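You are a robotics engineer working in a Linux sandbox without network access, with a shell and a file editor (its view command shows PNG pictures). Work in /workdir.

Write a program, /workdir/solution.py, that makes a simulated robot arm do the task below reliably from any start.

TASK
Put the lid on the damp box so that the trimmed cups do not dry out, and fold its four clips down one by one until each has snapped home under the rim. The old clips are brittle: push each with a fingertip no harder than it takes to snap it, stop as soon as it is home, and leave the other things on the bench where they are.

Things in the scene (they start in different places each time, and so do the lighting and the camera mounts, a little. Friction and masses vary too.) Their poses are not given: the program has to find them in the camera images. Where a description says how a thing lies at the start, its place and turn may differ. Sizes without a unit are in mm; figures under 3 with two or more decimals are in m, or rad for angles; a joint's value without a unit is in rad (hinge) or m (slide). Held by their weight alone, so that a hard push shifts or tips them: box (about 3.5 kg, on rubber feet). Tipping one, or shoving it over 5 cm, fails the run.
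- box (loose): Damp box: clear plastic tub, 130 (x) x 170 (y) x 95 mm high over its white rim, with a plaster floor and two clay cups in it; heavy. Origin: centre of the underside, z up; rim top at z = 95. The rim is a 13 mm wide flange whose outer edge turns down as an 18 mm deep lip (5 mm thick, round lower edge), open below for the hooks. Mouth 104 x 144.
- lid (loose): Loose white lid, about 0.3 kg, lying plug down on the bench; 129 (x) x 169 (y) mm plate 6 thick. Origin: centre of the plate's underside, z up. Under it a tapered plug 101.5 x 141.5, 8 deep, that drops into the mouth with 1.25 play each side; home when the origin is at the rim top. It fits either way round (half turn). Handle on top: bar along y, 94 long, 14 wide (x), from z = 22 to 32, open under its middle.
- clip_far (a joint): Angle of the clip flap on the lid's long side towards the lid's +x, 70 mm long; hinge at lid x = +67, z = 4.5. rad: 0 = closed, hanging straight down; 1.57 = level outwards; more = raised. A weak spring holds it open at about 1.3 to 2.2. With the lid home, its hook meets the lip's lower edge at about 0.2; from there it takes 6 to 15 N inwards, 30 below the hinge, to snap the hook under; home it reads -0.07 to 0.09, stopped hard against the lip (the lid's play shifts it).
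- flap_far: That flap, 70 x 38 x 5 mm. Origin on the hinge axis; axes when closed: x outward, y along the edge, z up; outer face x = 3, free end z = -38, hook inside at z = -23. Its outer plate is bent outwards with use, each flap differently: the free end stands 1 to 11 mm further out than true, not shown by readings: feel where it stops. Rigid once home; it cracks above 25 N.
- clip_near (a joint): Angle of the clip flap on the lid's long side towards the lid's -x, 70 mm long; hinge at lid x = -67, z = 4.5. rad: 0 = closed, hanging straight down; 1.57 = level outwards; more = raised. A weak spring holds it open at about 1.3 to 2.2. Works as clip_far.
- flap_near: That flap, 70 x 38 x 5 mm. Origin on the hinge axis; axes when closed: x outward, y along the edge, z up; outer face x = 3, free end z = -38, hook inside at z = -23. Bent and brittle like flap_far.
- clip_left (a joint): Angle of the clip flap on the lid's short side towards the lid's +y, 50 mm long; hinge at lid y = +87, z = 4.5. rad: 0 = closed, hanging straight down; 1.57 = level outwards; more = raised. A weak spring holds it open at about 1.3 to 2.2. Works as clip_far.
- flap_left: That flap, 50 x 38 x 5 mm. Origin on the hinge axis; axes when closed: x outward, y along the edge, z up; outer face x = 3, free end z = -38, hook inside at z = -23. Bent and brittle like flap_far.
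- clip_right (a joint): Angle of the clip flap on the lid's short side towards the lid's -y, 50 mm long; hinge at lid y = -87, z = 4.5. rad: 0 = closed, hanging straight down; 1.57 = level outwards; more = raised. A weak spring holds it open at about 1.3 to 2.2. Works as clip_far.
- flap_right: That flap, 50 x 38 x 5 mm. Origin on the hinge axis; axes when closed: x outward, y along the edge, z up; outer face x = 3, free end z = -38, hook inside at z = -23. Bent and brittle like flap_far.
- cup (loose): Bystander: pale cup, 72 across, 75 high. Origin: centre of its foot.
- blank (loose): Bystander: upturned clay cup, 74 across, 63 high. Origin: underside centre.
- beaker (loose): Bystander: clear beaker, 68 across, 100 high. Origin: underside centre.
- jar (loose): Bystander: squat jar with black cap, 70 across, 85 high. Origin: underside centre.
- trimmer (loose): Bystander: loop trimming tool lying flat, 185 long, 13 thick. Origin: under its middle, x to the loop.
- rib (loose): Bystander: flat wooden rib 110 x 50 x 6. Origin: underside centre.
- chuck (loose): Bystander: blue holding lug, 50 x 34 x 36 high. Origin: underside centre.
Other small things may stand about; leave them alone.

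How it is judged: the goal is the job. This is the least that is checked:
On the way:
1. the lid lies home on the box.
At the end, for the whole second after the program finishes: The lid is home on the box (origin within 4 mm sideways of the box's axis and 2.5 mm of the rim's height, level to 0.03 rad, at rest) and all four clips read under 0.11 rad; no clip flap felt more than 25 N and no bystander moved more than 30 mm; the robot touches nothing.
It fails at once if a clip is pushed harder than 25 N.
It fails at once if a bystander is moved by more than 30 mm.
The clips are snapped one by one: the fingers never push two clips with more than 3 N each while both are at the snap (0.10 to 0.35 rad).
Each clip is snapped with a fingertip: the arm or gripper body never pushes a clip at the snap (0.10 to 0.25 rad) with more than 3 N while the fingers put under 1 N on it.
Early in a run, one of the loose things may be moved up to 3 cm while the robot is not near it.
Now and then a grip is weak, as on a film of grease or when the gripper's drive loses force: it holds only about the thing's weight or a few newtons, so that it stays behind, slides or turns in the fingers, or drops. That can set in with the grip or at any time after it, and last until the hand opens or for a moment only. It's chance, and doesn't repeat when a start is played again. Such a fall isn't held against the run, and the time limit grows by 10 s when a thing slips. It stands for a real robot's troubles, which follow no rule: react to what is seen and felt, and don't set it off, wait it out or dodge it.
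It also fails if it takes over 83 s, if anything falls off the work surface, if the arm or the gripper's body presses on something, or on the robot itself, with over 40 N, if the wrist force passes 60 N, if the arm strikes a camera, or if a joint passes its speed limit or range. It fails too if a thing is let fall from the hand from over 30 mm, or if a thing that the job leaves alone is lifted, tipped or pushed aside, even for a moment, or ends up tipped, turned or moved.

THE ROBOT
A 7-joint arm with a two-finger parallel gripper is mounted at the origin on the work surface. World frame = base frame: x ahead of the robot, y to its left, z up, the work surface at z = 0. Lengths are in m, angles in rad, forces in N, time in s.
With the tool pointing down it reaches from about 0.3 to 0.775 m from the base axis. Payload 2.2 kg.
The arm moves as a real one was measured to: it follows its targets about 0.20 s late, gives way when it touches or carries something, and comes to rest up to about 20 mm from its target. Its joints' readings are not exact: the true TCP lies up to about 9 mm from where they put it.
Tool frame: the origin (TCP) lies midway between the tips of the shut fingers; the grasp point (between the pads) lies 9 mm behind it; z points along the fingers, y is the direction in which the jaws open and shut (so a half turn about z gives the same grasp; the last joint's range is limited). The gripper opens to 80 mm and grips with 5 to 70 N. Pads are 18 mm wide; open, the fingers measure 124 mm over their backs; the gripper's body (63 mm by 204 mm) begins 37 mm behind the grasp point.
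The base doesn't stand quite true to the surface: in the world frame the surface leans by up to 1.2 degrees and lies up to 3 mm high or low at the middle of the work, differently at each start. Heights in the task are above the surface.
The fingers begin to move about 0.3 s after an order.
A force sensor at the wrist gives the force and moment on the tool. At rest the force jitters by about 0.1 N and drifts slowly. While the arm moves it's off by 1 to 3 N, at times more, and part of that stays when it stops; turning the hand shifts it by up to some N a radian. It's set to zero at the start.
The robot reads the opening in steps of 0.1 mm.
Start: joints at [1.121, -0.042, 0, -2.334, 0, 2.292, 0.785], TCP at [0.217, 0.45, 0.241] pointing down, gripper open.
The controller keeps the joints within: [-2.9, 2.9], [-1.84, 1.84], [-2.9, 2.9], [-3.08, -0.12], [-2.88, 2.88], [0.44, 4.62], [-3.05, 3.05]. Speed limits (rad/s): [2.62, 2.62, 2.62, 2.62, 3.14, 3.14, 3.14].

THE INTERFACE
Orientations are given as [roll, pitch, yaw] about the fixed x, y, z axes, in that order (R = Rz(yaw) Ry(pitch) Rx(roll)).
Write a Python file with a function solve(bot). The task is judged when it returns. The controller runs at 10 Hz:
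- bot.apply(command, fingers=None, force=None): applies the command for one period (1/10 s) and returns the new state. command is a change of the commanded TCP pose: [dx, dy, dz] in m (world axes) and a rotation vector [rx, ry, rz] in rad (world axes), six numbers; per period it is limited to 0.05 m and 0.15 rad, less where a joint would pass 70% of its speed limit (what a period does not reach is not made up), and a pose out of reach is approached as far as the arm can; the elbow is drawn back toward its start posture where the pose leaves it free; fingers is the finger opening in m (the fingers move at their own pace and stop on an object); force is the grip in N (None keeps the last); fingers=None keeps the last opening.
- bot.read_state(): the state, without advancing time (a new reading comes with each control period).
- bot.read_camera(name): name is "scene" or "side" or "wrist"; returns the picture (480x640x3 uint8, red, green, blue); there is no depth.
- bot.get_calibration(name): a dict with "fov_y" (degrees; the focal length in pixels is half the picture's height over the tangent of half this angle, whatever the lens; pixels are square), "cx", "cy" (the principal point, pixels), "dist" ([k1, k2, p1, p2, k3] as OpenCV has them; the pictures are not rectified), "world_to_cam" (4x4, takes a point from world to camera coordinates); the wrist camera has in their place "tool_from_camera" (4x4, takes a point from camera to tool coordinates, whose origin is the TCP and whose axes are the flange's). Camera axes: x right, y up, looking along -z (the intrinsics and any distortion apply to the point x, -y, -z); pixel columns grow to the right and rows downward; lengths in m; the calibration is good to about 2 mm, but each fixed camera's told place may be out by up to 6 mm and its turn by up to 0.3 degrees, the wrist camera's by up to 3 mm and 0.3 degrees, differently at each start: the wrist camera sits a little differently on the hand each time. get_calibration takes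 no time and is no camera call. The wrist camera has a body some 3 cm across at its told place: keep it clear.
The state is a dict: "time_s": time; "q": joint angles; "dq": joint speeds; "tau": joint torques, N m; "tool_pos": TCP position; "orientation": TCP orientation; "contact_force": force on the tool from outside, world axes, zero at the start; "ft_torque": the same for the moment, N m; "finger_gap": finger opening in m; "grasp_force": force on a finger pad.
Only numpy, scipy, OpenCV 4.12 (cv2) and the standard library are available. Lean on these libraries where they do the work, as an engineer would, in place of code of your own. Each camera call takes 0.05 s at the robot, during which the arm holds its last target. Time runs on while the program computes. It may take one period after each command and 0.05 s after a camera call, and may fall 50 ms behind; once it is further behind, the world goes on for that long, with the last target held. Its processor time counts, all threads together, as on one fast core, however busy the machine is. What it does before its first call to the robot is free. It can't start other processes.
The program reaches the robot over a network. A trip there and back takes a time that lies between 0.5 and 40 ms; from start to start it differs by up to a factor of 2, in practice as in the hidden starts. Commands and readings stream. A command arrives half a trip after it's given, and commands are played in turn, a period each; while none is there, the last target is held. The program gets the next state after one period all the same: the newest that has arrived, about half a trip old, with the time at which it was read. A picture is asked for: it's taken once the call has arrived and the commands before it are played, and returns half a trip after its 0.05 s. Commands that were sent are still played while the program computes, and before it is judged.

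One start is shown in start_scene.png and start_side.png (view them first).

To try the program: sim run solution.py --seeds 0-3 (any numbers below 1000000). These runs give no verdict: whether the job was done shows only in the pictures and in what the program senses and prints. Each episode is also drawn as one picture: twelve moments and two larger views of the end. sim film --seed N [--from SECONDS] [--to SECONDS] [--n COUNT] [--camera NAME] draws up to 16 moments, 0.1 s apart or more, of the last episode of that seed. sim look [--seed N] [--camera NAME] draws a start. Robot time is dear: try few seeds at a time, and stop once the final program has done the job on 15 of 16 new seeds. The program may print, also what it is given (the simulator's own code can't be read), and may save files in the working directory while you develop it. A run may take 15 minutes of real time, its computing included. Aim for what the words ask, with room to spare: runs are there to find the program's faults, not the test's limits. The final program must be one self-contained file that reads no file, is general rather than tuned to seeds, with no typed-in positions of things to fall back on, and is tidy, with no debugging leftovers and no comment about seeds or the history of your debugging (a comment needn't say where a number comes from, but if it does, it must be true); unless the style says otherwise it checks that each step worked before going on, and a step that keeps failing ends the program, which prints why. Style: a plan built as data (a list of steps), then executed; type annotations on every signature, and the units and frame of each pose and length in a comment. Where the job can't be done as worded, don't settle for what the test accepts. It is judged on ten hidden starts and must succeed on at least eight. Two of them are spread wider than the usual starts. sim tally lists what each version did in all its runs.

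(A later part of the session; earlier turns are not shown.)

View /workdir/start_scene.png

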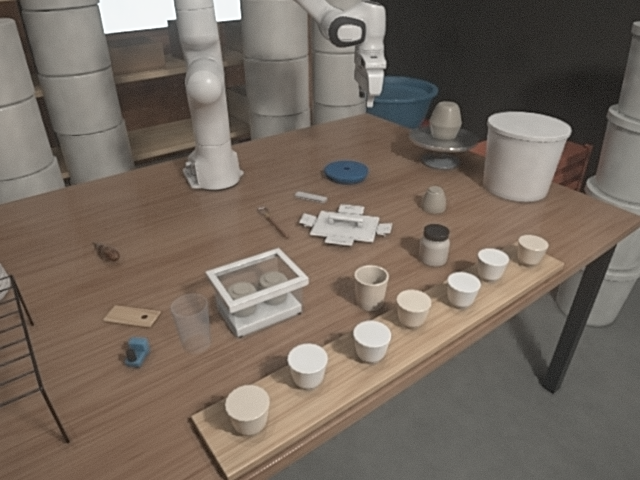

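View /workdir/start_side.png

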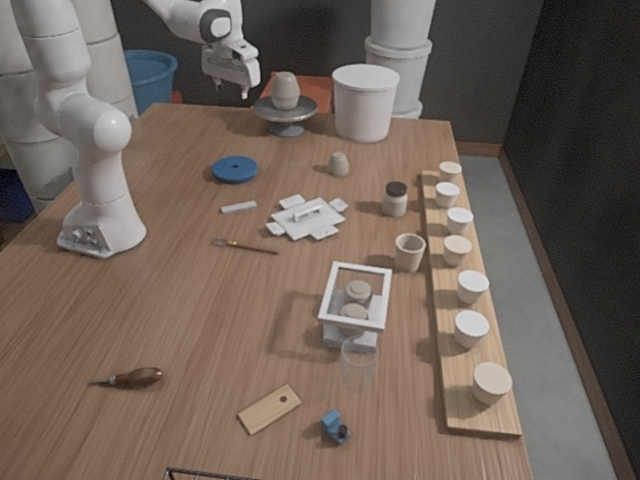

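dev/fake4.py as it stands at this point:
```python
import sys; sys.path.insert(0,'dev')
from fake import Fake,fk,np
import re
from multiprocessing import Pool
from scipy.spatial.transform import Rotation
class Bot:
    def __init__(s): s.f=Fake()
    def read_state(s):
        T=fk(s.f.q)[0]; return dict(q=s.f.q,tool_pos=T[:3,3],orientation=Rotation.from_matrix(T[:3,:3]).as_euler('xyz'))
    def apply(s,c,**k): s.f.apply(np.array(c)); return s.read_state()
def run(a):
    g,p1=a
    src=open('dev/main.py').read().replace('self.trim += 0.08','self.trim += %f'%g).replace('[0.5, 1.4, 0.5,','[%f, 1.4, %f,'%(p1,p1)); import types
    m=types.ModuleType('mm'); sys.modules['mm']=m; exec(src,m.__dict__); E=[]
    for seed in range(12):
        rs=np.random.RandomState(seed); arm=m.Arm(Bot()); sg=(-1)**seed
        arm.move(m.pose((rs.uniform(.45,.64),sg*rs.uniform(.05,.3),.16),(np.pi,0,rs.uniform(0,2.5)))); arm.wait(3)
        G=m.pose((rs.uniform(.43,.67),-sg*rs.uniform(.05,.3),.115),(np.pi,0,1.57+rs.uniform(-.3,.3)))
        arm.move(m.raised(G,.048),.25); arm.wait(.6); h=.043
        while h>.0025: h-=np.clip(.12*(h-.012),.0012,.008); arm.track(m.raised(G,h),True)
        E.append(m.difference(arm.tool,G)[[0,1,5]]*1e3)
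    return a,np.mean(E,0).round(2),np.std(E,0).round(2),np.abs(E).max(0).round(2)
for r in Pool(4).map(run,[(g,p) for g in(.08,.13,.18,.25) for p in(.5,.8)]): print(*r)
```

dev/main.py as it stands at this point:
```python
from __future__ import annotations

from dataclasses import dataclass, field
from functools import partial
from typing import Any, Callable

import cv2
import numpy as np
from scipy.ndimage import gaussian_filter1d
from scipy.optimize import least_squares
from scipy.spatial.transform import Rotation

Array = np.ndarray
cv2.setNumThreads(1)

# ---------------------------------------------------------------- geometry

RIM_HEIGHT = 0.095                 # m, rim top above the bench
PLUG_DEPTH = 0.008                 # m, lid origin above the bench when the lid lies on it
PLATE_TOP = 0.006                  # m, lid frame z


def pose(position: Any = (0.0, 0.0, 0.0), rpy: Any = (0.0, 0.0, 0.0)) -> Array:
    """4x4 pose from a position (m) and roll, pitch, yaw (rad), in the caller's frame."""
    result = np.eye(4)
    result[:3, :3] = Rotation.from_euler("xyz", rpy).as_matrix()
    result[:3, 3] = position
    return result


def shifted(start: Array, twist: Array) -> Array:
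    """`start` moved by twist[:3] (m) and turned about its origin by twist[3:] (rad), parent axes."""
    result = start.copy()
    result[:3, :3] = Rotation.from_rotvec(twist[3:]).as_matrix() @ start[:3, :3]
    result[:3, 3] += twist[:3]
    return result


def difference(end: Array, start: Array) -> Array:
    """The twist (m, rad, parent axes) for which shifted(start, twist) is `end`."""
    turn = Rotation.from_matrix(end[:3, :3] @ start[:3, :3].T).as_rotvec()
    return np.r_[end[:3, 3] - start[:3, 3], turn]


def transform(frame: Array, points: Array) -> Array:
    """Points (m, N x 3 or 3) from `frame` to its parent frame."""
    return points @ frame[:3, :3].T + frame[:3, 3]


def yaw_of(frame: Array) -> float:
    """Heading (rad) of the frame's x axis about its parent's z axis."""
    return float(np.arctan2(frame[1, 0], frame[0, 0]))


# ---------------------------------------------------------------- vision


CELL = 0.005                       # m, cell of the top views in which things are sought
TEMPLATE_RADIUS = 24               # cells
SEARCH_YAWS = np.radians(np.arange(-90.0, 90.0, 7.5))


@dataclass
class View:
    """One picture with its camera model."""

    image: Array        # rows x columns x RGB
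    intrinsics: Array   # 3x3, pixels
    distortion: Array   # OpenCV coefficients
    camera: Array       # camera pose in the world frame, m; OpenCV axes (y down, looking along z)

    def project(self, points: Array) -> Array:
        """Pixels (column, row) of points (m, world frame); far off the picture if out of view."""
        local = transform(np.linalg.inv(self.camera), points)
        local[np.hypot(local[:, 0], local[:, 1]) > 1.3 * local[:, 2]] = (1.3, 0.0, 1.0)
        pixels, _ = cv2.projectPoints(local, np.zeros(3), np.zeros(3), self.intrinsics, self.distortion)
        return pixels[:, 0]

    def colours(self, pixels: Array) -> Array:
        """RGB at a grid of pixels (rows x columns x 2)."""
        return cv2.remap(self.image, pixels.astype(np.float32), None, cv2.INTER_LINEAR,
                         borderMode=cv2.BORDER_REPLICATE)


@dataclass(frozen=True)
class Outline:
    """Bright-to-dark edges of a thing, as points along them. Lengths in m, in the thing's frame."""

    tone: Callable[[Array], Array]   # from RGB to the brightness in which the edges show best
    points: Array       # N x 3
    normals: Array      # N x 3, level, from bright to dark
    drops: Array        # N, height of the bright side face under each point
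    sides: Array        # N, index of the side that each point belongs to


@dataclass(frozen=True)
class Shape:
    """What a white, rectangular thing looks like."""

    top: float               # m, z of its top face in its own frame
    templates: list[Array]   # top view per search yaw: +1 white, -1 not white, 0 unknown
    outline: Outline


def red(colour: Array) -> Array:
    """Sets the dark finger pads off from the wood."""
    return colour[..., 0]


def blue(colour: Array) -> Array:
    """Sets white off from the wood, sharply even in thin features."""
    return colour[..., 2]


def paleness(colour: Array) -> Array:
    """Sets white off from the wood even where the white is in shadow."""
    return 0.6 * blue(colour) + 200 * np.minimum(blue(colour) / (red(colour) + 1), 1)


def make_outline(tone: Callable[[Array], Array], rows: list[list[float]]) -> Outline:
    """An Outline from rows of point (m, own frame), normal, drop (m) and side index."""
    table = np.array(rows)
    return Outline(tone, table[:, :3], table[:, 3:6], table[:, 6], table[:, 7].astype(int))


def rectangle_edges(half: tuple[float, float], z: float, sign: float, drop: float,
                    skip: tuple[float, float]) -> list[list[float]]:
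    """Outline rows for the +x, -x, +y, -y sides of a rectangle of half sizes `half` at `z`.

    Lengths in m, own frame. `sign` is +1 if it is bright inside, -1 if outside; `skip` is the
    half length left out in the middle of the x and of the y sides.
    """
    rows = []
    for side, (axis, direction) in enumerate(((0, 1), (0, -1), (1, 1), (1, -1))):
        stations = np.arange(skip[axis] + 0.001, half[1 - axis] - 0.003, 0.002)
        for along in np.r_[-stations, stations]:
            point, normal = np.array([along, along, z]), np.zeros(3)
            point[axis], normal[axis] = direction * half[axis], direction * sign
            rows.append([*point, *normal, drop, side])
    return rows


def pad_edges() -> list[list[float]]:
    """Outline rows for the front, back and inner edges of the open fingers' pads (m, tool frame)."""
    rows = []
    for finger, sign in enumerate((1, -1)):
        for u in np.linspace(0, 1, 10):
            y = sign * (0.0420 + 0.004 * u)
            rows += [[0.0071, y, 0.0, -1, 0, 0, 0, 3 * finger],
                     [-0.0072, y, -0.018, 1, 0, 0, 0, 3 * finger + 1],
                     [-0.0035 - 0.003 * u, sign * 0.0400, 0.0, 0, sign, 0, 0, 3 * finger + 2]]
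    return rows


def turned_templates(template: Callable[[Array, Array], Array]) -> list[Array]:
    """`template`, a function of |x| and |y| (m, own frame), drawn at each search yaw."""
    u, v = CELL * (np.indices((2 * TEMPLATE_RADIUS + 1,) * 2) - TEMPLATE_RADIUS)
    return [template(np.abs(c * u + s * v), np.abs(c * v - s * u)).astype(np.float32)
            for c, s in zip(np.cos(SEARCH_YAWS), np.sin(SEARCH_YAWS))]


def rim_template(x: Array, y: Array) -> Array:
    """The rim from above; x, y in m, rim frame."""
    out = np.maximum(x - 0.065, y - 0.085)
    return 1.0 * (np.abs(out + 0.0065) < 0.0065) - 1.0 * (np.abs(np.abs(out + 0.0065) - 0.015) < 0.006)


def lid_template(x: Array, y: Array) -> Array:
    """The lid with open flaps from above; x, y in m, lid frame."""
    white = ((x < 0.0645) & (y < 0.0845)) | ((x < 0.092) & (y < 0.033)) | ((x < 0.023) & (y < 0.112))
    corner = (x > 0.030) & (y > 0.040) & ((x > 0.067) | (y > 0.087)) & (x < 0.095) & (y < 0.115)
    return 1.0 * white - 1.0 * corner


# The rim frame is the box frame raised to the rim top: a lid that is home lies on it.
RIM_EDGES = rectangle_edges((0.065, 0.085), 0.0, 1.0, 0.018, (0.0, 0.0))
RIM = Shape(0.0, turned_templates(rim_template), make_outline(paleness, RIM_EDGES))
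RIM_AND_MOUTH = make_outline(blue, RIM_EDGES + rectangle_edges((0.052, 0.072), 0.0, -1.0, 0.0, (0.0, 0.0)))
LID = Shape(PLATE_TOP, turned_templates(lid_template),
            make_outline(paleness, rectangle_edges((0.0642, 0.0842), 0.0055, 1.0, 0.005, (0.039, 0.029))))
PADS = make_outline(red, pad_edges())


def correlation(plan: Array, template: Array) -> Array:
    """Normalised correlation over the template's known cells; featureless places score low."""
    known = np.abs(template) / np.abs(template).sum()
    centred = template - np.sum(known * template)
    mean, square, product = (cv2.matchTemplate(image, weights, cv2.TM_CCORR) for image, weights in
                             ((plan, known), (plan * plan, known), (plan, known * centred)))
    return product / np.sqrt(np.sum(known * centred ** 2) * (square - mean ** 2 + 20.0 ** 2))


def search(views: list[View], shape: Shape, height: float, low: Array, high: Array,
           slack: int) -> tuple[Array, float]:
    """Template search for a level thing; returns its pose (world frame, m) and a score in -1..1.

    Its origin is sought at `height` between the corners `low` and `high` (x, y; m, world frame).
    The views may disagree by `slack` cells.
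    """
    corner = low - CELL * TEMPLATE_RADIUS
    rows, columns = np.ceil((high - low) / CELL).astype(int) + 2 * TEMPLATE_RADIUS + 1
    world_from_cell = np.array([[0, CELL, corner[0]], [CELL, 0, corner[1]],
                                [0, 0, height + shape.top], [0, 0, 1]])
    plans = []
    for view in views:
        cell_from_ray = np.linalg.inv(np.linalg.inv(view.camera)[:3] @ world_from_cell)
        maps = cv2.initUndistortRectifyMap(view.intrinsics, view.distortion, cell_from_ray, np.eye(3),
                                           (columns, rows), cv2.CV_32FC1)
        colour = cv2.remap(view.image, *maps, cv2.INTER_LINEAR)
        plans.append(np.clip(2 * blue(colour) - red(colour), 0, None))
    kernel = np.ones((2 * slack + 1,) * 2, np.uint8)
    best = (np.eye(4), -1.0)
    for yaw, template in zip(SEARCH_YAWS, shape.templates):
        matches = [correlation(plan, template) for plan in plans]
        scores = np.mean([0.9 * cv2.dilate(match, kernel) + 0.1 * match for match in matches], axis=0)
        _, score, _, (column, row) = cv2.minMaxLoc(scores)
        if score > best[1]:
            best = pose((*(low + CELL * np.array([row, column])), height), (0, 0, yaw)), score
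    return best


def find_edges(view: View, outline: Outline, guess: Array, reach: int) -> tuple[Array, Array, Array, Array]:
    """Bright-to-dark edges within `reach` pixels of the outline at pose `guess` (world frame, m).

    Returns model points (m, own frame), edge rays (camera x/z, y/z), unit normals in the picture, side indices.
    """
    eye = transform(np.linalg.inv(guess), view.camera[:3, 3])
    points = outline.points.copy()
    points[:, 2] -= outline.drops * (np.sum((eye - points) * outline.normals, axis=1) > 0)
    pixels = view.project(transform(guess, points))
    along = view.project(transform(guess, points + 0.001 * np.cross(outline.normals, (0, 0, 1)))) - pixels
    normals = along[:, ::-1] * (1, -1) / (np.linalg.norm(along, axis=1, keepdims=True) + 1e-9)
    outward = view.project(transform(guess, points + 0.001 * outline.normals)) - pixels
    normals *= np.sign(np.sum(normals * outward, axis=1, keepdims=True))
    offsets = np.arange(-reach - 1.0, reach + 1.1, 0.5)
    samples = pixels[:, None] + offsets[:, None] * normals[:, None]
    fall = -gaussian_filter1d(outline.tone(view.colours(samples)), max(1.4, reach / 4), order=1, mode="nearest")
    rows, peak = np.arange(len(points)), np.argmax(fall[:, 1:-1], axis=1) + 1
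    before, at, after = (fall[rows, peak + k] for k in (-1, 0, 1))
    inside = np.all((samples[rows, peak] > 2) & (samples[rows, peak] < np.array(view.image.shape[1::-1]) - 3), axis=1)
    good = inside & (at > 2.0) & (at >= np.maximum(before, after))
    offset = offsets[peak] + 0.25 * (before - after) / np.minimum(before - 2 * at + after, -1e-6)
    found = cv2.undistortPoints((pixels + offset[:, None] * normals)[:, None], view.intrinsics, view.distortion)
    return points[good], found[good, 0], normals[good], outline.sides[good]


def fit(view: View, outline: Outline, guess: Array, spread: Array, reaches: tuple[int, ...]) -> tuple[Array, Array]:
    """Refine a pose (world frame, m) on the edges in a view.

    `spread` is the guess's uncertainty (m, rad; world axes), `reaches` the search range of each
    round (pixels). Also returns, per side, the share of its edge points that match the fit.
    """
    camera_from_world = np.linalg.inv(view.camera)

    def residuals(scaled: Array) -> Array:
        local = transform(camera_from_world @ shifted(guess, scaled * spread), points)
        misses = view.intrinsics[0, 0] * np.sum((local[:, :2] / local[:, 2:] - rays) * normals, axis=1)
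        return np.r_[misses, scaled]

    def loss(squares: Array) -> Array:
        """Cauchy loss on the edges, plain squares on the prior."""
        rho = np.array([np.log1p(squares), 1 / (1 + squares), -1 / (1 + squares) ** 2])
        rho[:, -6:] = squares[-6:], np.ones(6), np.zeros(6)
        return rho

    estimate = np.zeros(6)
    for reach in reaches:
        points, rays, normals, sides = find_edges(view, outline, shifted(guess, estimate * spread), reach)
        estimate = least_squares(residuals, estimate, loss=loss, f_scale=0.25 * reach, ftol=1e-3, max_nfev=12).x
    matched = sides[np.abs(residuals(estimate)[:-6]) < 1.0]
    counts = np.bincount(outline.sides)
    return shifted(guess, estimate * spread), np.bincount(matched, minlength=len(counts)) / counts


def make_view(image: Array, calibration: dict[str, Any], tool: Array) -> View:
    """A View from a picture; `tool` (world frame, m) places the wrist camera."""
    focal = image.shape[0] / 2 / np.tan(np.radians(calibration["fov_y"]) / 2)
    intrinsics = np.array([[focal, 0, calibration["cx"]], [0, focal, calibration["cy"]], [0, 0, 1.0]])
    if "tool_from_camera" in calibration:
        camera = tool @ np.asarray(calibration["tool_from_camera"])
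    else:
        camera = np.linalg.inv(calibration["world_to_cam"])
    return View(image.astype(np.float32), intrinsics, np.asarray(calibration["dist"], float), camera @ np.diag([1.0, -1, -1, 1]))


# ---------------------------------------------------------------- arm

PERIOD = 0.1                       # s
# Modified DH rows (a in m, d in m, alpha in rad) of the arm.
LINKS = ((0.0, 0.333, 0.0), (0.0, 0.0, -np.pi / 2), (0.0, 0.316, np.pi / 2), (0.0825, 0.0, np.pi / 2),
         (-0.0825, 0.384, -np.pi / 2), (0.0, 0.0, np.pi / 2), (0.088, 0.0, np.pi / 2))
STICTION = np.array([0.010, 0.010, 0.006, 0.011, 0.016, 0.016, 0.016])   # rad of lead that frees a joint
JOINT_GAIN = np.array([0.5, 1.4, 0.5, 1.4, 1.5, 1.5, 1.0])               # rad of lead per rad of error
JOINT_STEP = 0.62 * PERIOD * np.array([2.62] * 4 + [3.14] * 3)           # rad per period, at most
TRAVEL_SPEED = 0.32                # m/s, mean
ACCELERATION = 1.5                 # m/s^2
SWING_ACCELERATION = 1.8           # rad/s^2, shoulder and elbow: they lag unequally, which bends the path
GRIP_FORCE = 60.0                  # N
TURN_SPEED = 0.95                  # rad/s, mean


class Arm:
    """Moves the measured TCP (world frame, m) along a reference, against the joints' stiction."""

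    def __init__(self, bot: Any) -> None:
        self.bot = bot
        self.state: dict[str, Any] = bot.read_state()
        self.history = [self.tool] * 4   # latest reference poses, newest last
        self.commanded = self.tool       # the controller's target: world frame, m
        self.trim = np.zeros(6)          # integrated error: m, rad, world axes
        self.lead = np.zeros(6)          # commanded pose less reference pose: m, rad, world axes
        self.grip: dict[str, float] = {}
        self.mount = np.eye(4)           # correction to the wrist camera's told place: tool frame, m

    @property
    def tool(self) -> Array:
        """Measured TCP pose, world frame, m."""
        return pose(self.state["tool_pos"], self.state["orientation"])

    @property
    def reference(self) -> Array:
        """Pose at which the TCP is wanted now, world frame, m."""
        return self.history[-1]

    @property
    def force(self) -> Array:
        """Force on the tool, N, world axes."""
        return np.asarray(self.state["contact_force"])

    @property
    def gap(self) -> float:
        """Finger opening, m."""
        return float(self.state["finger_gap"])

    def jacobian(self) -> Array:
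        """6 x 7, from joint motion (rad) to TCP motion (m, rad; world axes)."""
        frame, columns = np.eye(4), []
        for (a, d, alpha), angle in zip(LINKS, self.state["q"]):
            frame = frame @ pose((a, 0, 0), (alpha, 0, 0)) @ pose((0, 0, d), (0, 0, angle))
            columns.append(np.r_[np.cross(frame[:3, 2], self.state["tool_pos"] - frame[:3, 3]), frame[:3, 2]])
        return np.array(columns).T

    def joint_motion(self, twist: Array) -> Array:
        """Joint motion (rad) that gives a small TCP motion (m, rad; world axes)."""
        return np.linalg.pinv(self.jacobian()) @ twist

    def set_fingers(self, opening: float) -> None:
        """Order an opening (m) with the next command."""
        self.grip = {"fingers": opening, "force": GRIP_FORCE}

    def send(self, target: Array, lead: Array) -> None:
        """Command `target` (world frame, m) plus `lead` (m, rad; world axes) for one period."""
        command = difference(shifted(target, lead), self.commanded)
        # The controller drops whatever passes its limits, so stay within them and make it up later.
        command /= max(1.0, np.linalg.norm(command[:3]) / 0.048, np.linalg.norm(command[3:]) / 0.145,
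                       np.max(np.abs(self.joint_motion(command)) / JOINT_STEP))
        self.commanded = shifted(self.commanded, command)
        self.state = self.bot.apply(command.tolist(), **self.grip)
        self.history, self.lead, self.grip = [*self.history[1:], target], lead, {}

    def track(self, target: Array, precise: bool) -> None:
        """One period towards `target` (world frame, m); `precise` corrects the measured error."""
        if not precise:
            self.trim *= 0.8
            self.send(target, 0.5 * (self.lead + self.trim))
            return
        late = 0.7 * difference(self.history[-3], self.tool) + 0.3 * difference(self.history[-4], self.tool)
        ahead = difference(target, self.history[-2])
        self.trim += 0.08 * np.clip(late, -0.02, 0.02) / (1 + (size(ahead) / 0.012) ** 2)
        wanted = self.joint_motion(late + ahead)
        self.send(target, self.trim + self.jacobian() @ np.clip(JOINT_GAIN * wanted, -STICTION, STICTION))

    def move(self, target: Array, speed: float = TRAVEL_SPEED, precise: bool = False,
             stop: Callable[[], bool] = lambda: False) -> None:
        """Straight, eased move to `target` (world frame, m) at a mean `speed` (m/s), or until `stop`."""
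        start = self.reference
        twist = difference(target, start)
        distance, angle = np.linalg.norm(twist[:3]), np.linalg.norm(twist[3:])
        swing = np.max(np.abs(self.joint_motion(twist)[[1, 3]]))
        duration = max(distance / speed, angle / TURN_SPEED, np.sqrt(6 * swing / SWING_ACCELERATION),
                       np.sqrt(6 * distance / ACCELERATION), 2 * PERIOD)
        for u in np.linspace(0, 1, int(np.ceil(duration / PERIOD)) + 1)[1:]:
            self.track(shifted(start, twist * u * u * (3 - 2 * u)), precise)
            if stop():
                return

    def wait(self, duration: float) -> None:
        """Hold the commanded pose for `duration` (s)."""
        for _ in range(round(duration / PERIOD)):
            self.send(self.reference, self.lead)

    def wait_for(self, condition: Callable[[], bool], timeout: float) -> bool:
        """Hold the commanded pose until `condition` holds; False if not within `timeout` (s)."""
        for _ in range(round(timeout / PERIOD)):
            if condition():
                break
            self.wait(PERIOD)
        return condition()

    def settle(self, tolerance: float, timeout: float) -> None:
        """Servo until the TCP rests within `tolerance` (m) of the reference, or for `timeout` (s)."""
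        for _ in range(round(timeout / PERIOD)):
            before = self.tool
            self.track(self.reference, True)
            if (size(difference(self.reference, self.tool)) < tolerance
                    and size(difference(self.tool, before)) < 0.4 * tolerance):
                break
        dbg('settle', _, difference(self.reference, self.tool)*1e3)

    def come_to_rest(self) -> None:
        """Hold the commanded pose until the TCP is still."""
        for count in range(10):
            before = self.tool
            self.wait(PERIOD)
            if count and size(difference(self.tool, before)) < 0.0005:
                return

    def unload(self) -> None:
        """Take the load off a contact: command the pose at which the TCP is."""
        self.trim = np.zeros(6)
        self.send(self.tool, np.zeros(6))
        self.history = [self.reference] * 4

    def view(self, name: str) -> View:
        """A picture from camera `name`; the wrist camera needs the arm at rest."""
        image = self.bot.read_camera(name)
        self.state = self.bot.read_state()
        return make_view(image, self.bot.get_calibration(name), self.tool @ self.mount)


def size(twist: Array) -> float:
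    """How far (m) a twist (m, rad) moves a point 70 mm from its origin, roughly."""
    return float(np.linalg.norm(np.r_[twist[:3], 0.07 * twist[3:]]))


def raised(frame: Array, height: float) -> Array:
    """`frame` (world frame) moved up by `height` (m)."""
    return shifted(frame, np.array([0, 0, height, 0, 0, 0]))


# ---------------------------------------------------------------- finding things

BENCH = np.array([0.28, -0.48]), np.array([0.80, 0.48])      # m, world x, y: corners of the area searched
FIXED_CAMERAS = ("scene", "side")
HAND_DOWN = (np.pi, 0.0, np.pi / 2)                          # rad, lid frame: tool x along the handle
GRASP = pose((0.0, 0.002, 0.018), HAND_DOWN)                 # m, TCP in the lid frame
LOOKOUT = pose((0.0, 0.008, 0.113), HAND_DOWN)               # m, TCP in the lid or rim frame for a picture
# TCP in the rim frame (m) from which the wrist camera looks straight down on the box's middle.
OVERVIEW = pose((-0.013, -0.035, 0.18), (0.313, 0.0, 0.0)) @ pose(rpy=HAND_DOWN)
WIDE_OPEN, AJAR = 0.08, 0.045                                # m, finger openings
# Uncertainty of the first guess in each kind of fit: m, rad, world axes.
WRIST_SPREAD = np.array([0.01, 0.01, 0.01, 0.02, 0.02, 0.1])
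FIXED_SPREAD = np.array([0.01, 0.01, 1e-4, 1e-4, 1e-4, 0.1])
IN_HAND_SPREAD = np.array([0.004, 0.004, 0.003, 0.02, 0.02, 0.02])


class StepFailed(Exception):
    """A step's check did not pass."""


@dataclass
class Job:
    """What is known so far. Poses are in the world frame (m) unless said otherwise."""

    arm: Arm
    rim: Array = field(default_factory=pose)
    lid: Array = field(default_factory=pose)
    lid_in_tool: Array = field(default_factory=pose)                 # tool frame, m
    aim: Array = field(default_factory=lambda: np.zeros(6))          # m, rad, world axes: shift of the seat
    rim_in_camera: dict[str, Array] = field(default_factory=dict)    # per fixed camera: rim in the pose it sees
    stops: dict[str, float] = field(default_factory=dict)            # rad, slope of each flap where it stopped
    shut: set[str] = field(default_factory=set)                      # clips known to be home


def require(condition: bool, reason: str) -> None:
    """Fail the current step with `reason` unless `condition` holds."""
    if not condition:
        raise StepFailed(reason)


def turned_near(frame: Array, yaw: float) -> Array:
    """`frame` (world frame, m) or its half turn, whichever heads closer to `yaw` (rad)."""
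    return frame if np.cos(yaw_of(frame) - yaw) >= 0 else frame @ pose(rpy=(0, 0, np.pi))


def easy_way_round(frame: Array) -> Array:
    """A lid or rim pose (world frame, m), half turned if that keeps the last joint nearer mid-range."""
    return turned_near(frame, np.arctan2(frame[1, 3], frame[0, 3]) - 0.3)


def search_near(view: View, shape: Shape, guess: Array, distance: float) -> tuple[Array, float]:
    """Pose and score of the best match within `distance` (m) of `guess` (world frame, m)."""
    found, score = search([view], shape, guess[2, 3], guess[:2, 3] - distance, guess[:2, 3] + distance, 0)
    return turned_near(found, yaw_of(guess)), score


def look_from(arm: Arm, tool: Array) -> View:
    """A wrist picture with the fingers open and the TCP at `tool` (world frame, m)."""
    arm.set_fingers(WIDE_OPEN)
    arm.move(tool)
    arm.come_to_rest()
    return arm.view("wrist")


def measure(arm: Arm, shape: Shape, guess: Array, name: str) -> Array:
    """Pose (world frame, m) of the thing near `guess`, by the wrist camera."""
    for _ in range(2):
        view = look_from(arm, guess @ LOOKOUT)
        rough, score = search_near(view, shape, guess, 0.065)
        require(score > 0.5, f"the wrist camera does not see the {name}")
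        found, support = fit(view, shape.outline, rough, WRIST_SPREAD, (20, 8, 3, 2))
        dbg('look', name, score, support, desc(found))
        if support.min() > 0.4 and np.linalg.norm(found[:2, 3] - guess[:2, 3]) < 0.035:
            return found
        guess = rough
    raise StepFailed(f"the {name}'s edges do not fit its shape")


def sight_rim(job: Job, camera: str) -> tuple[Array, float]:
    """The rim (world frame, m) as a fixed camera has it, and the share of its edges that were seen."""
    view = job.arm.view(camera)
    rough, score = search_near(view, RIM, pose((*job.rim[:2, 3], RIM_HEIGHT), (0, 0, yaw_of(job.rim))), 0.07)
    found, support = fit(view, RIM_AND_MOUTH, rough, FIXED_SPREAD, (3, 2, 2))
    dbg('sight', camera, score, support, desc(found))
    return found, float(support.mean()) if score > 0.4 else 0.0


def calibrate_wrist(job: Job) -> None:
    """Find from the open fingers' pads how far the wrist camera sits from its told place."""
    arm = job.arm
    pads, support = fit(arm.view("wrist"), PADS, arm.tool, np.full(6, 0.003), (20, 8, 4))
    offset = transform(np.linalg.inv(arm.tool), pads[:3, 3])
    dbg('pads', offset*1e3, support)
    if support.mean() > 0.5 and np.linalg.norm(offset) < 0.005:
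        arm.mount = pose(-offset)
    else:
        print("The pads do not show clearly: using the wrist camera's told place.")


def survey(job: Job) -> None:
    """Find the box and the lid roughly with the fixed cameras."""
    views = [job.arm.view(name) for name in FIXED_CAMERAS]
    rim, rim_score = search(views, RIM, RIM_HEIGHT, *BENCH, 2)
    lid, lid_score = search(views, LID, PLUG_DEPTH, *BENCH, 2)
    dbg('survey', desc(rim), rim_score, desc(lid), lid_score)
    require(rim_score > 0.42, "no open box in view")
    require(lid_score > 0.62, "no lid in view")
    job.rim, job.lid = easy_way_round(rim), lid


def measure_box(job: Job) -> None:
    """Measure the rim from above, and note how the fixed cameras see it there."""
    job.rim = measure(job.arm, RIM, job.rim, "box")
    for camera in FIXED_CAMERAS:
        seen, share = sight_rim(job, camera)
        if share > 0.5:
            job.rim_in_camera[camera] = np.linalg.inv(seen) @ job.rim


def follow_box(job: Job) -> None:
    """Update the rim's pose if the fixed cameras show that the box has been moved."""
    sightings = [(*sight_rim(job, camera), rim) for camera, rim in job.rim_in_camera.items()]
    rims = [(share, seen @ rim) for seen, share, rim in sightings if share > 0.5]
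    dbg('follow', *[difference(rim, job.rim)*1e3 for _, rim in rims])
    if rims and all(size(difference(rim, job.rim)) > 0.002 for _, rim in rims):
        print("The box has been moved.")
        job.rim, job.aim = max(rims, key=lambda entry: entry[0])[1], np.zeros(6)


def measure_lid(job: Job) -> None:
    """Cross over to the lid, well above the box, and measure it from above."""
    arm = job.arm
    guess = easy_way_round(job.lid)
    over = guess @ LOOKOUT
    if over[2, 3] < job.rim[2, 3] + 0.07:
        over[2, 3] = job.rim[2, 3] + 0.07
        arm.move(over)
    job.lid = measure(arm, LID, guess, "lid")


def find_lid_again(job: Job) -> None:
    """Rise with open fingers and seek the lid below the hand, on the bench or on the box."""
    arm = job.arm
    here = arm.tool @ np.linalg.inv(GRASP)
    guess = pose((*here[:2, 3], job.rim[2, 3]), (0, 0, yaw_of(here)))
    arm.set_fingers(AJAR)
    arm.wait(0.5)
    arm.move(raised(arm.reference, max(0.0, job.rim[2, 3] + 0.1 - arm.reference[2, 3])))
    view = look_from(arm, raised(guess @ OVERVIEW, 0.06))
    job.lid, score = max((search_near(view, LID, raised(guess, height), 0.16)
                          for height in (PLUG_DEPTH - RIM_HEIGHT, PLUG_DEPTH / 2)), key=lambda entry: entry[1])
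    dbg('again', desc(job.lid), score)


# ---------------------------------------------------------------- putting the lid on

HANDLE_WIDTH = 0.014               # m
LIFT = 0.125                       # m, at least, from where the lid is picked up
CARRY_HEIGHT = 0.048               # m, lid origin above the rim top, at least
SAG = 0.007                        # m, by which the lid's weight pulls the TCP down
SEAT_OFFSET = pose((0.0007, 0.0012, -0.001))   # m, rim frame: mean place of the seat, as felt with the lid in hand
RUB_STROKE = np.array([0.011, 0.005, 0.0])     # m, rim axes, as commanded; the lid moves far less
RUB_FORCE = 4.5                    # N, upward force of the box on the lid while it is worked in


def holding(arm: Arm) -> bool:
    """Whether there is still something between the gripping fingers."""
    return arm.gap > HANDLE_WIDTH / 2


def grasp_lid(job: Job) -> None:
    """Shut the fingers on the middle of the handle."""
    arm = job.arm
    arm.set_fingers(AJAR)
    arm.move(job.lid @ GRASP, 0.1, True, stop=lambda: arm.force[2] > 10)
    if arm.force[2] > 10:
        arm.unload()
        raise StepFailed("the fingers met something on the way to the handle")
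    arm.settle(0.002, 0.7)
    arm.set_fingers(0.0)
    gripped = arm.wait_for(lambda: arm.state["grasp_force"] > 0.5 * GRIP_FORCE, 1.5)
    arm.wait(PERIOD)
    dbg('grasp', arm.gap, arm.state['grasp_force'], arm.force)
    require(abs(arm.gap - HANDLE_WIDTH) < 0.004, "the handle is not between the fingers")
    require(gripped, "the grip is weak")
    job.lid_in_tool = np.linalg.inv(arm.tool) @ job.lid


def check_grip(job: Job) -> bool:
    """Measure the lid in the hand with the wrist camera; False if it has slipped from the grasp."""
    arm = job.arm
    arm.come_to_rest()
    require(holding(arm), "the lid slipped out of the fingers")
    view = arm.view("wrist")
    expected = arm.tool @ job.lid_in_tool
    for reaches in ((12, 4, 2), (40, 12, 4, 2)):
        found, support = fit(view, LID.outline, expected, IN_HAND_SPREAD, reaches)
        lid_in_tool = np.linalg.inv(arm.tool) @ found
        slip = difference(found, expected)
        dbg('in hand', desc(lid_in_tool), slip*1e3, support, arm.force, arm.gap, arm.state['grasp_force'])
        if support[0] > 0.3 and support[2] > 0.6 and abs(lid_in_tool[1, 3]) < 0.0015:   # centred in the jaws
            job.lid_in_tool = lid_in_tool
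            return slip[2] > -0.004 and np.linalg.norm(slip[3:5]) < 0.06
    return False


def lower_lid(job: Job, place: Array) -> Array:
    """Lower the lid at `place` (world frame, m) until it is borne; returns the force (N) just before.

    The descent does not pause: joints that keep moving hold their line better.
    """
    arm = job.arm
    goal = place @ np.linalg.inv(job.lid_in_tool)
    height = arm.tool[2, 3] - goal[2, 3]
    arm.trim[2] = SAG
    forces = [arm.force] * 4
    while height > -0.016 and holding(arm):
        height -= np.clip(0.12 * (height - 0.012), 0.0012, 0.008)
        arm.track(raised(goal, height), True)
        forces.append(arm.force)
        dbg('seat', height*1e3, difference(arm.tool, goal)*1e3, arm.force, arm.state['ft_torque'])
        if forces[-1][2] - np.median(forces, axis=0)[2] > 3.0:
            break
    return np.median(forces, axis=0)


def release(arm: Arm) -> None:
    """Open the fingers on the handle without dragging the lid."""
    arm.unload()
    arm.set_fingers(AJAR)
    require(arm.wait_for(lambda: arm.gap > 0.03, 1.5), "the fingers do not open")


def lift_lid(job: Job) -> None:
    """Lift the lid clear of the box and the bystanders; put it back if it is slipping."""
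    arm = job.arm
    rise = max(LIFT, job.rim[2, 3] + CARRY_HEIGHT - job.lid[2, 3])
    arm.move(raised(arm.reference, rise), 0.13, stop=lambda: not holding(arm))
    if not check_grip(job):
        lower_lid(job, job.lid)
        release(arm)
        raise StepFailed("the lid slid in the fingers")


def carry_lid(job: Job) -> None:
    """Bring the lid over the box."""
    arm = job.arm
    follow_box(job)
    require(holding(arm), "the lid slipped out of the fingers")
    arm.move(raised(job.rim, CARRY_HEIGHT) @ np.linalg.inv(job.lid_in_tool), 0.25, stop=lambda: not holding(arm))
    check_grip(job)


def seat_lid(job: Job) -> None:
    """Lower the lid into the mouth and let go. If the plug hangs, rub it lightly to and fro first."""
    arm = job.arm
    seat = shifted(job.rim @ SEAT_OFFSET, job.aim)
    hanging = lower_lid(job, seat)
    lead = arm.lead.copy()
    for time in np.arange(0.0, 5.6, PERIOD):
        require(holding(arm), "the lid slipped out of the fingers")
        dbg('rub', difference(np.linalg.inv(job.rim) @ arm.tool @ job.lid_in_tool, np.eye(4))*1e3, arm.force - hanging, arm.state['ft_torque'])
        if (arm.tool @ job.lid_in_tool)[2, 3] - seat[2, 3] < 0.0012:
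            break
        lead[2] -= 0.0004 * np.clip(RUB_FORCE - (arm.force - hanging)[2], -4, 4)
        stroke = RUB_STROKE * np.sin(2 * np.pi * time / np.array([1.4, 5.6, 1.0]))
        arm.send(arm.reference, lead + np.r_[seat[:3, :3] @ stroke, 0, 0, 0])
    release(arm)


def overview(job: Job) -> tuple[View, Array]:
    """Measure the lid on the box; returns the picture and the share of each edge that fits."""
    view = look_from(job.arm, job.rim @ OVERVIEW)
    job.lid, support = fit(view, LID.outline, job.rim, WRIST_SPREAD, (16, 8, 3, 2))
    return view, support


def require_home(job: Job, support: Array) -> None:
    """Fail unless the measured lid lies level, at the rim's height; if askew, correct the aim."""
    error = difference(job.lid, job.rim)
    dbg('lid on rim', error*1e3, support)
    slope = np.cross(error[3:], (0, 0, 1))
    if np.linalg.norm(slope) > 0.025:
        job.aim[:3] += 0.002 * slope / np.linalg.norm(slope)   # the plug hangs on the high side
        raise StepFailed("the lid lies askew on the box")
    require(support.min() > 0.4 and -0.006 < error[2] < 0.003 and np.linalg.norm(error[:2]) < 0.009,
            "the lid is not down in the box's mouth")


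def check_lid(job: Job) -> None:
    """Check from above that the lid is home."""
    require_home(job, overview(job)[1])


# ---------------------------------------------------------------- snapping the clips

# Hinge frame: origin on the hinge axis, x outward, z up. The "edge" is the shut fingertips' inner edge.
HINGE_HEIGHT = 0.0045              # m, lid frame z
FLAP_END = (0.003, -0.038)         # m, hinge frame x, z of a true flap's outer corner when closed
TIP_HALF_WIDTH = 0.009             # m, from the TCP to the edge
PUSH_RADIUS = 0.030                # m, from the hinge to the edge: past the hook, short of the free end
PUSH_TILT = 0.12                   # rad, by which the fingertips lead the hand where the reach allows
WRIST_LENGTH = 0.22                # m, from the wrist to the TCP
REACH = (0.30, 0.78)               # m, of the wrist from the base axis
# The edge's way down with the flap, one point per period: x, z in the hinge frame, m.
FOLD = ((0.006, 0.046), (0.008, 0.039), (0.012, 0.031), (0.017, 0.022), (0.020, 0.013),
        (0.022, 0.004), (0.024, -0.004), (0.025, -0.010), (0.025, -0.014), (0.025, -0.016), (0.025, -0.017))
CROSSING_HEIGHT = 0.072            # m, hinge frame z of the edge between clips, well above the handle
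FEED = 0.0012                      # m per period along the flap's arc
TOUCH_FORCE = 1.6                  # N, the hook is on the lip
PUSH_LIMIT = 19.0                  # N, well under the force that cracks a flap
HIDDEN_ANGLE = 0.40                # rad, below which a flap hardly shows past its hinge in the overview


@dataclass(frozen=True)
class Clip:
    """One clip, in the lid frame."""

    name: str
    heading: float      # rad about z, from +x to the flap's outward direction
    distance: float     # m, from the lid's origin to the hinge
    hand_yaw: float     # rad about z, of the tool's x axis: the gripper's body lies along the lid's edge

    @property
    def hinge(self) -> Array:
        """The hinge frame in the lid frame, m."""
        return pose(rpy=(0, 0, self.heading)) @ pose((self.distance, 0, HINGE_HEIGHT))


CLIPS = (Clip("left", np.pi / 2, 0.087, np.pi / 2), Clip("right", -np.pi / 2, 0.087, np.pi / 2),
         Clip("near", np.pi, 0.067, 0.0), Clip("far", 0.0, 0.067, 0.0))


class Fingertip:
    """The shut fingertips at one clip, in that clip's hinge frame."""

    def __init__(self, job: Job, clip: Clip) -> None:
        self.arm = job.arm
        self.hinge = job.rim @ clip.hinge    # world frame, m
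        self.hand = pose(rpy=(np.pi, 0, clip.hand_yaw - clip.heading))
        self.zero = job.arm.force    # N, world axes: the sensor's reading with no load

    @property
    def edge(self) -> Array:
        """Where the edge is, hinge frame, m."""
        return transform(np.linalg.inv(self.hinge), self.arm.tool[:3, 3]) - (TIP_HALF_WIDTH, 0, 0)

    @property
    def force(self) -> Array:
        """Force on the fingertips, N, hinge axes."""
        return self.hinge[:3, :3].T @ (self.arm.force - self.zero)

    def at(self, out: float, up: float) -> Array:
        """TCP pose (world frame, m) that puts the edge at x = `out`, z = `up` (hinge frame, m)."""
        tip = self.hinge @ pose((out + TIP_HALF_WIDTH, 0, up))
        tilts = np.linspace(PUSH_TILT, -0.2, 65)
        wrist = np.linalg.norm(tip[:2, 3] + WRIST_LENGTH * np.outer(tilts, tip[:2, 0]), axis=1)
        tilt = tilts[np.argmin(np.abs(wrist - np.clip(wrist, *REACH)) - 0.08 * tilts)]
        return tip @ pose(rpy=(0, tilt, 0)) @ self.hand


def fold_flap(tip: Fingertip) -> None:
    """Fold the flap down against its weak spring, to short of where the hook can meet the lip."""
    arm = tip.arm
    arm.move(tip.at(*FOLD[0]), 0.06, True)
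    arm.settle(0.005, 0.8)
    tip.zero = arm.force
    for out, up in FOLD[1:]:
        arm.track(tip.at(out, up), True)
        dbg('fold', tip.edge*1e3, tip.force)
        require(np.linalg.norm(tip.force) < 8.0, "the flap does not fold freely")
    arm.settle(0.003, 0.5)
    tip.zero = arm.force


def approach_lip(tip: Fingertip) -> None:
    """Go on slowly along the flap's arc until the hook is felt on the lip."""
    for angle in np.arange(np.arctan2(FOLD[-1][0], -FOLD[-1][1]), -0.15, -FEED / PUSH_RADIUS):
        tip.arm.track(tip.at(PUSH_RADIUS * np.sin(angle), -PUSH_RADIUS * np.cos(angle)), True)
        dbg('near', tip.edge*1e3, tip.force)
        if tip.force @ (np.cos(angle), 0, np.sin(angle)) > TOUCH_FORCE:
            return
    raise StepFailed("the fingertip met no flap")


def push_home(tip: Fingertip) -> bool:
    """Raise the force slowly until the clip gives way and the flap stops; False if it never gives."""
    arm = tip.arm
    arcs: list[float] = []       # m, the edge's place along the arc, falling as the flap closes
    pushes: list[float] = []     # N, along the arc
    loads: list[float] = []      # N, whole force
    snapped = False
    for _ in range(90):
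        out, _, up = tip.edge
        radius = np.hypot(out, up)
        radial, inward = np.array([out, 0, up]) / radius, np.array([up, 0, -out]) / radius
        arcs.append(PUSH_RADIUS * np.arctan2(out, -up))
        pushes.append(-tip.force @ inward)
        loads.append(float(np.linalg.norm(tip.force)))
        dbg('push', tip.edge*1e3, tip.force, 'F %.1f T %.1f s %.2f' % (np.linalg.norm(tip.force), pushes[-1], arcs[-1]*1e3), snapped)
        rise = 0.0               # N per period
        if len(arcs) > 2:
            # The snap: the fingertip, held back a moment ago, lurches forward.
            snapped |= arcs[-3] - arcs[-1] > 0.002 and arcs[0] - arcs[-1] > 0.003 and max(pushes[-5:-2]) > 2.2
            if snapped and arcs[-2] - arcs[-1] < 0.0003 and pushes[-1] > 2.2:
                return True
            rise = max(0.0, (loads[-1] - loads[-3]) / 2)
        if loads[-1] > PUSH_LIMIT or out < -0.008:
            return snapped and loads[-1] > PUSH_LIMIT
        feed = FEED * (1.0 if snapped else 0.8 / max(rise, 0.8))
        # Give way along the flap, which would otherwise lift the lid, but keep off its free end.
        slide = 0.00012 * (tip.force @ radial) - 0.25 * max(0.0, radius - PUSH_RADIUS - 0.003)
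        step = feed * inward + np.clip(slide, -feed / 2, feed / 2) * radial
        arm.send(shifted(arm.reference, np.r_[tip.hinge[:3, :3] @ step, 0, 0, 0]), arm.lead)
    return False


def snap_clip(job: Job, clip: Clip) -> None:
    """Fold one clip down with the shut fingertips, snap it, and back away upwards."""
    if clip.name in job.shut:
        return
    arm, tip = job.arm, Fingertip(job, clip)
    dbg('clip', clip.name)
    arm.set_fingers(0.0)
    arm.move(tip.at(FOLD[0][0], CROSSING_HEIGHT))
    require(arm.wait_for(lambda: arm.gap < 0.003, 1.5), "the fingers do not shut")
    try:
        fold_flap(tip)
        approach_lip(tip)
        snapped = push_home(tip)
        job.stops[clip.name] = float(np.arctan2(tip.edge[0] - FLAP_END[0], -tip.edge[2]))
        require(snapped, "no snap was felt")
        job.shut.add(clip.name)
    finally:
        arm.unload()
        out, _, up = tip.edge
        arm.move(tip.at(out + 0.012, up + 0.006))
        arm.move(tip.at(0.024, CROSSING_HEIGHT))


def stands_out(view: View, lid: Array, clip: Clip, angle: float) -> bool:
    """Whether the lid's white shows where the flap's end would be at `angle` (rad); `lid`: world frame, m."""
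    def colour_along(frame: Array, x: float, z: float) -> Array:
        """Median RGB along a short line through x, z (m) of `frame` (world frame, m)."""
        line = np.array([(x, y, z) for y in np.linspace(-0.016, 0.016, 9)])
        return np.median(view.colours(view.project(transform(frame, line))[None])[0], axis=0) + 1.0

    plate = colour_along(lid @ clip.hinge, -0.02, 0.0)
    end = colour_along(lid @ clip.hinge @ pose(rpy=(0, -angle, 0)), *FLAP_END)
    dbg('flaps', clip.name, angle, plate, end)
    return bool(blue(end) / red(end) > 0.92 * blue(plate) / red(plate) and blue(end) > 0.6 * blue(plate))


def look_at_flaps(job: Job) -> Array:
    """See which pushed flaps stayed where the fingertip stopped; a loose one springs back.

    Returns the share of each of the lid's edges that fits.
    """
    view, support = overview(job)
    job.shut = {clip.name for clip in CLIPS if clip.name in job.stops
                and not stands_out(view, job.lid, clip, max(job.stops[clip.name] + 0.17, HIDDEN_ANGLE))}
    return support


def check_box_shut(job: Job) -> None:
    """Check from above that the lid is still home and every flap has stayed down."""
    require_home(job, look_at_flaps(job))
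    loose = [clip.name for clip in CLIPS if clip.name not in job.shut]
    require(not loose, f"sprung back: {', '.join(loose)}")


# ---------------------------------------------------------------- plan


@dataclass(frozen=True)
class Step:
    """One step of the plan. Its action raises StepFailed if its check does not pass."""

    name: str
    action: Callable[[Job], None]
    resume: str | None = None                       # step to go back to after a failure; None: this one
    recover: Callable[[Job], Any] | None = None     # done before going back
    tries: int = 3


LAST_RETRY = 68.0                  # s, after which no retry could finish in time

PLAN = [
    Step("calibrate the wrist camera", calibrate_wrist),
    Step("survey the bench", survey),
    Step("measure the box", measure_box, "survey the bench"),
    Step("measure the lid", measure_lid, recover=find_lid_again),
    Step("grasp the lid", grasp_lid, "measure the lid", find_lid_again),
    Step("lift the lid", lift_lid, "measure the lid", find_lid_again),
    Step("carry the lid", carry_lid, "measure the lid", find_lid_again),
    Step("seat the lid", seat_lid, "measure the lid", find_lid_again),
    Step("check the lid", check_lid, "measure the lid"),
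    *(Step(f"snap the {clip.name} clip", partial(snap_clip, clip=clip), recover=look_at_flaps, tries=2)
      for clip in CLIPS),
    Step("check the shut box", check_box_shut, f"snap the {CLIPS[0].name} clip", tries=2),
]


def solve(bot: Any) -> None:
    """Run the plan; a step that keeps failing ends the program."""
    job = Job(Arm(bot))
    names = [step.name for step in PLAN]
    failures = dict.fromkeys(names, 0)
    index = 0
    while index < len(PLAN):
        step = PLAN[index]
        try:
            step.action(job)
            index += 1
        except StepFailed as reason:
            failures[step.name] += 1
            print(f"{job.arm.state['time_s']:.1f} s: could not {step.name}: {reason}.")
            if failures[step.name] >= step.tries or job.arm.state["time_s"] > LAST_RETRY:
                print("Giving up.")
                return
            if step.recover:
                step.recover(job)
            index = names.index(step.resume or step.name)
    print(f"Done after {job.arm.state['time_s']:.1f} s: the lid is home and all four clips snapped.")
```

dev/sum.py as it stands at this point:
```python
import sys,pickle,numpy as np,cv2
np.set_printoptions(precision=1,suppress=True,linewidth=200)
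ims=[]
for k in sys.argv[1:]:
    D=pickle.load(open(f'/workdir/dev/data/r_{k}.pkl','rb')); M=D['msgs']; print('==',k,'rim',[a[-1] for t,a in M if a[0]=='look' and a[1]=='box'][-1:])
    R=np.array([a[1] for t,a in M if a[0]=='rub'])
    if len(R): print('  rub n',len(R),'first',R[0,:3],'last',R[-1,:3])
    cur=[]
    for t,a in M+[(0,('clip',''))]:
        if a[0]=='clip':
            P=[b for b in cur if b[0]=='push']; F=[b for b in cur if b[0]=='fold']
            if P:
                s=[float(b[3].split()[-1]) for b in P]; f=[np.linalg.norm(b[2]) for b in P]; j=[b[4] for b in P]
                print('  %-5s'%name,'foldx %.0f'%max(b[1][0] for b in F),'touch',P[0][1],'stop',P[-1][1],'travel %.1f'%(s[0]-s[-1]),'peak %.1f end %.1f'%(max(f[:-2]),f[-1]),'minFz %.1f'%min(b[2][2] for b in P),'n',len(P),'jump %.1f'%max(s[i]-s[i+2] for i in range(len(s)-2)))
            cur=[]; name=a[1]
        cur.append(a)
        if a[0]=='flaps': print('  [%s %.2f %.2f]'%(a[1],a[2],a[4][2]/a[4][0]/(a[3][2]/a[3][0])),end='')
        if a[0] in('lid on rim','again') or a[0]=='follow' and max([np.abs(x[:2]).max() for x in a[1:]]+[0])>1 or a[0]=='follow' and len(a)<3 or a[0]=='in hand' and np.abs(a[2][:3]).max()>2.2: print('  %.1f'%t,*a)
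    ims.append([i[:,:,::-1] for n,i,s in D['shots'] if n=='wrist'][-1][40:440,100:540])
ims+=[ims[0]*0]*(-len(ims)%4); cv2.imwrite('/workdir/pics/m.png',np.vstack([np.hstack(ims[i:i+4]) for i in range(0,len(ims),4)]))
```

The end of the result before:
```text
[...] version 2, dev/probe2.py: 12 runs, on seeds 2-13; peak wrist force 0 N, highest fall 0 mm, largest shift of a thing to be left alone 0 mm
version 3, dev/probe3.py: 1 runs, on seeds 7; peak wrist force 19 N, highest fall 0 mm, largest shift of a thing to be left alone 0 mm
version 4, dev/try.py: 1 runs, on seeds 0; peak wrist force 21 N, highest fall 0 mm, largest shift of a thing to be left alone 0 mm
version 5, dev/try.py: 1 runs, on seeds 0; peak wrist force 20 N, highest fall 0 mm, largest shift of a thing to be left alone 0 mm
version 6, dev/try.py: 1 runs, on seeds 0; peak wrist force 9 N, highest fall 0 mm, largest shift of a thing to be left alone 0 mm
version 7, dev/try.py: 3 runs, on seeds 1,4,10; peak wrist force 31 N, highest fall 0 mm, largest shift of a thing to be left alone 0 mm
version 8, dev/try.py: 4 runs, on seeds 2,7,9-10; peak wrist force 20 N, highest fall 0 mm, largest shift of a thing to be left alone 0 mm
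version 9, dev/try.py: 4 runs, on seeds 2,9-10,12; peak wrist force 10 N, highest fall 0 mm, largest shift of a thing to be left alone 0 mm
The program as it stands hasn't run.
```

```bash
cd /workdir && python3 - <<'E'
s=open('dev/main.py').read()
a=s.index('def sight_rim(job'); b=s.index('def calibrate_wrist')
s=s[:a]+'''def sight_box(job: Job) -> list[Sighting]:
    """The rim, near its known place, as each of the fixed cameras has it."""
    guess = pose((*job.rim[:2, 3], RIM_HEIGHT), (0, 0, yaw_of(job.rim)))
    sightings = []
    for view in [job.arm.view(name) for name in FIXED_CAMERAS]:
        rough, score = search_near(view, RIM, guess, 0.07)
        found, support = fit(view, RIM_AND_MOUTH, rough, FIXED_SPREAD, (3, 2, 2))
        dbg('sight', score, support, desc(found))
        sightings.append(Sighting(found, float(support.mean()) if score > 0.4 else 0.0))
    return sightings


def follow_box(job: Job) -> bool:
    """Whether the box has been moved since its last sightings; if so, move the known rim with it.

    Only the change counts, in the camera that saw most both times, so that its mounting error cancels.
    """
    sightings = sight_box(job)
    before, now = max(zip(job.sightings, sightings), key=lambda pair: min(pair[0].share, pair[1].share))
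    dbg('follow', difference(now.rim, before.rim)*1e3, before.share, now.share)
    if min(before.share, now.share) < 0.5 or size(difference(now.rim, before.rim)) < 0.002:
        return False
    print("The box has been moved.")
    job.rim, job.sightings, job.aim = now.rim @ np.linalg.inv(before.rim) @ job.rim, sightings, np.zeros(6)
    return True


'''+s[b:]
a=s.index('def measure_box'); b=s.index('def measure_lid')
s=s[:a]+'''def measure_box(job: Job) -> None:
    """Measure the rim from above, again if the box was moved meanwhile."""
    job.sightings = sight_box(job)
    for _ in range(3):
        job.rim = measure(job.arm, RIM, job.rim, "box")
        if not follow_box(job):
            return
    raise StepFailed("the box does not stay still")


'''+s[b:]
s=s.replace('''    rim_in_camera: dict[str, Array] = field(default_factory=dict)    # per fixed camera: rim in the pose it sees
''','''    sightings: list[Sighting] = field(default_factory=list)          # of the box where `rim` has it
''')
s=s.replace('''@dataclass
class Job:''','''@dataclass(frozen=True)
class Sighting:
    """The box in one fixed camera."""

    rim: Array      # world frame, m, as that camera has it
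    share: float    # of the rim's edges that were seen


@dataclass
class Job:''')
s=s.replace("self.trim += 0.08 *","self.trim += 0.12 *")
open('dev/main.py','w').write(s)
s=open('dev/sum.py').read()
s=s.replace("a[0]=='follow' and max([np.abs(x[:2]).max() for x in a[1:]]+[0])>1 or a[0]=='follow' and len(a)<3","a[0]=='follow' and (np.abs(a[1][:2]).max()>0.5 or min(a[2:])<0.7)")
open('dev/sum.py','w').write(s)
E
cat > dev/offl.py <<'E'
import pickle,glob,sys,os,numpy as np
src=open('/workdir/dev/main.py').read()
exec(src)
np.set_printoptions(precision=2,suppress=True,linewidth=200)
def dbg(*a): pass
def desc(T): return np.r_[T[:3,3]*1e3,np.degrees(Rotation.from_matrix(T[:3,:3]).as_euler('xyz'))].round(1)
for f in sorted(glob.glob('/workdir/dev/data/r_*.pkl')):
    D=pickle.load(open(f,'rb'))
    if 'msgs' not in D: continue
    L=[a[-1] for t,a in D['msgs'] if a[0]=='look' and a[1]=='box']
    if not L: continue
    g=pose((*L[0][:2]/1e3,RIM_HEIGHT),(0,0,np.radians(L[0][5])))
    print(f)
    for cam in FIXED_CAMERAS:
      for n,i,s in D['shots']:
        if n==cam:
            v=make_view(i,D['cal'][n],None); r,sc=search_near(v,RIM,g,.07); fo,su=fit(v,RIM_AND_MOUTH,r,FIXED_SPREAD,(3,2,2))
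            print('  ',n,'%.1f'%s['time_s'],'%.2f %.2f'%(sc,su.mean()),desc(fo)[[0,1,5]])
E
python3 -c "
exec(open('dev/offl.py').read().replace('exec(src)','exec(src,globals())'))"
```

```text
/workdir/dev/data/r_311648.pkl
   scene 0.1 0.60 0.74 [ 540.8 -128.5  -11.4]
   scene 3.4 0.58 0.75 [ 540.8 -128.5  -11.5]
   scene 10.8 0.60 0.76 [ 540.9 -128.5  -11.4]
   side 0.2 0.70 0.82 [ 528.2 -119.8  -10.5]
   side 3.6 0.69 0.81 [ 528.3 -119.8  -10.4]
   side 11.1 0.70 0.81 [ 528.2 -119.7  -10.4]
/workdir/dev/data/r_317404.pkl
   scene 0.1 0.55 0.83 [453.8 171.6 -12.6]
   scene 2.6 0.54 0.81 [462.6 199.8 -12.7]
   scene 10.1 0.57 0.81 [462.5 199.8 -12.6]
   side 0.2 0.73 0.81 [462.6 168.6 -13.7]
   side 2.9 0.72 0.79 [471.9 196.3 -13.7]
   side 10.3 0.21 0.31 [462.8 260.1   6.9]
/workdir/dev/data/r_324034.pkl
   scene 0.1 0.59 0.85 [564.1 281.2 -15.2]
   scene 2.6 0.56 0.83 [564.2 281.2 -15. ]
   scene 9.6 0.58 0.84 [564.2 281.1 -15. ]
   side 0.2 0.71 0.89 [573.8 275.  -14.9]
   side 2.8 0.69 0.90 [574.  274.9 -14.8]
   side 9.8 0.45 0.67 [573.6 274.2 -14.9]
/workdir/dev/data/r_324541.pkl
   scene 0.1 0.59 0.71 [489.7 200.3 -16.4]
   scene 52.2 0.34 0.40 [492.  206.1 -16.8]
   side 0.2 0.71 0.88 [507.5 186.4 -17. ]
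   side 52.3 0.40 0.22 [516.6 207.2 -13. ]
/workdir/dev/data/r_331476.pkl
   scene 0.2 0.67 0.79 [ 609.4 -166.8   -8.5]
   scene 4.0 0.65 0.78 [ 632.1 -158.6   -8.6]
   scene 11.6 0.67 0.79 [ 632.  -158.6   -8.5]
   side 0.3 0.81 0.89 [ 610.2 -169.7   -8.8]
   side 4.2 0.79 0.89 [ 633.3 -161.2   -8.8]
   side 11.8 0.80 0.89 [ 633.2 -161.3   -8.8]
/workdir/dev/data/r_339560.pkl
   scene 0.1 0.79 0.88 [ 469.6 -283.    15.2]
   scene 4.1 0.78 0.87 [ 469.8 -282.9   15.2]
   scene 11.8 0.78 0.88 [ 469.7 -282.9   15.1]
   side 0.2 0.70 0.87 [ 467.9 -283.5   15.3]
   side 4.2 0.70 0.87 [ 467.9 -283.6   15.3]
   side 12.0 0.70 0.87 [ 467.9 -283.5   15.2]
/workdir/dev/data/r_345085.pkl
   scene 0.1 0.65 1.00 [ 437.7 -209.2    9.3]
   scene 3.5 0.62 1.00 [ 437.7 -209.2    9.3]
   scene 10.4 0.64 1.00 [ 437.7 -209.2    9.2]
   side 0.2 0.74 0.86 [ 442.4 -209.6    9.8]
   side 3.7 0.73 0.87 [ 442.5 -209.7    9.8]
   side 10.6 0.73 0.88 [ 442.5 -209.6    9.8]
/workdir/dev/data/r_354686.pkl
   scene 0.1 0.64 0.89 [667.5  32.6 -12.1]
   scene 3.1 0.61 0.89 [667.5  32.6 -12.1]
   scene 10.7 0.64 0.88 [653.4  42.9 -12. ]
   side 0.2 0.78 0.89 [665.2  38.7 -11.7]
   side 3.3 0.75 0.86 [651.   49.4 -11.8]
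   side 11.0 0.61 0.70 [651.8  48.9 -10.6]
```

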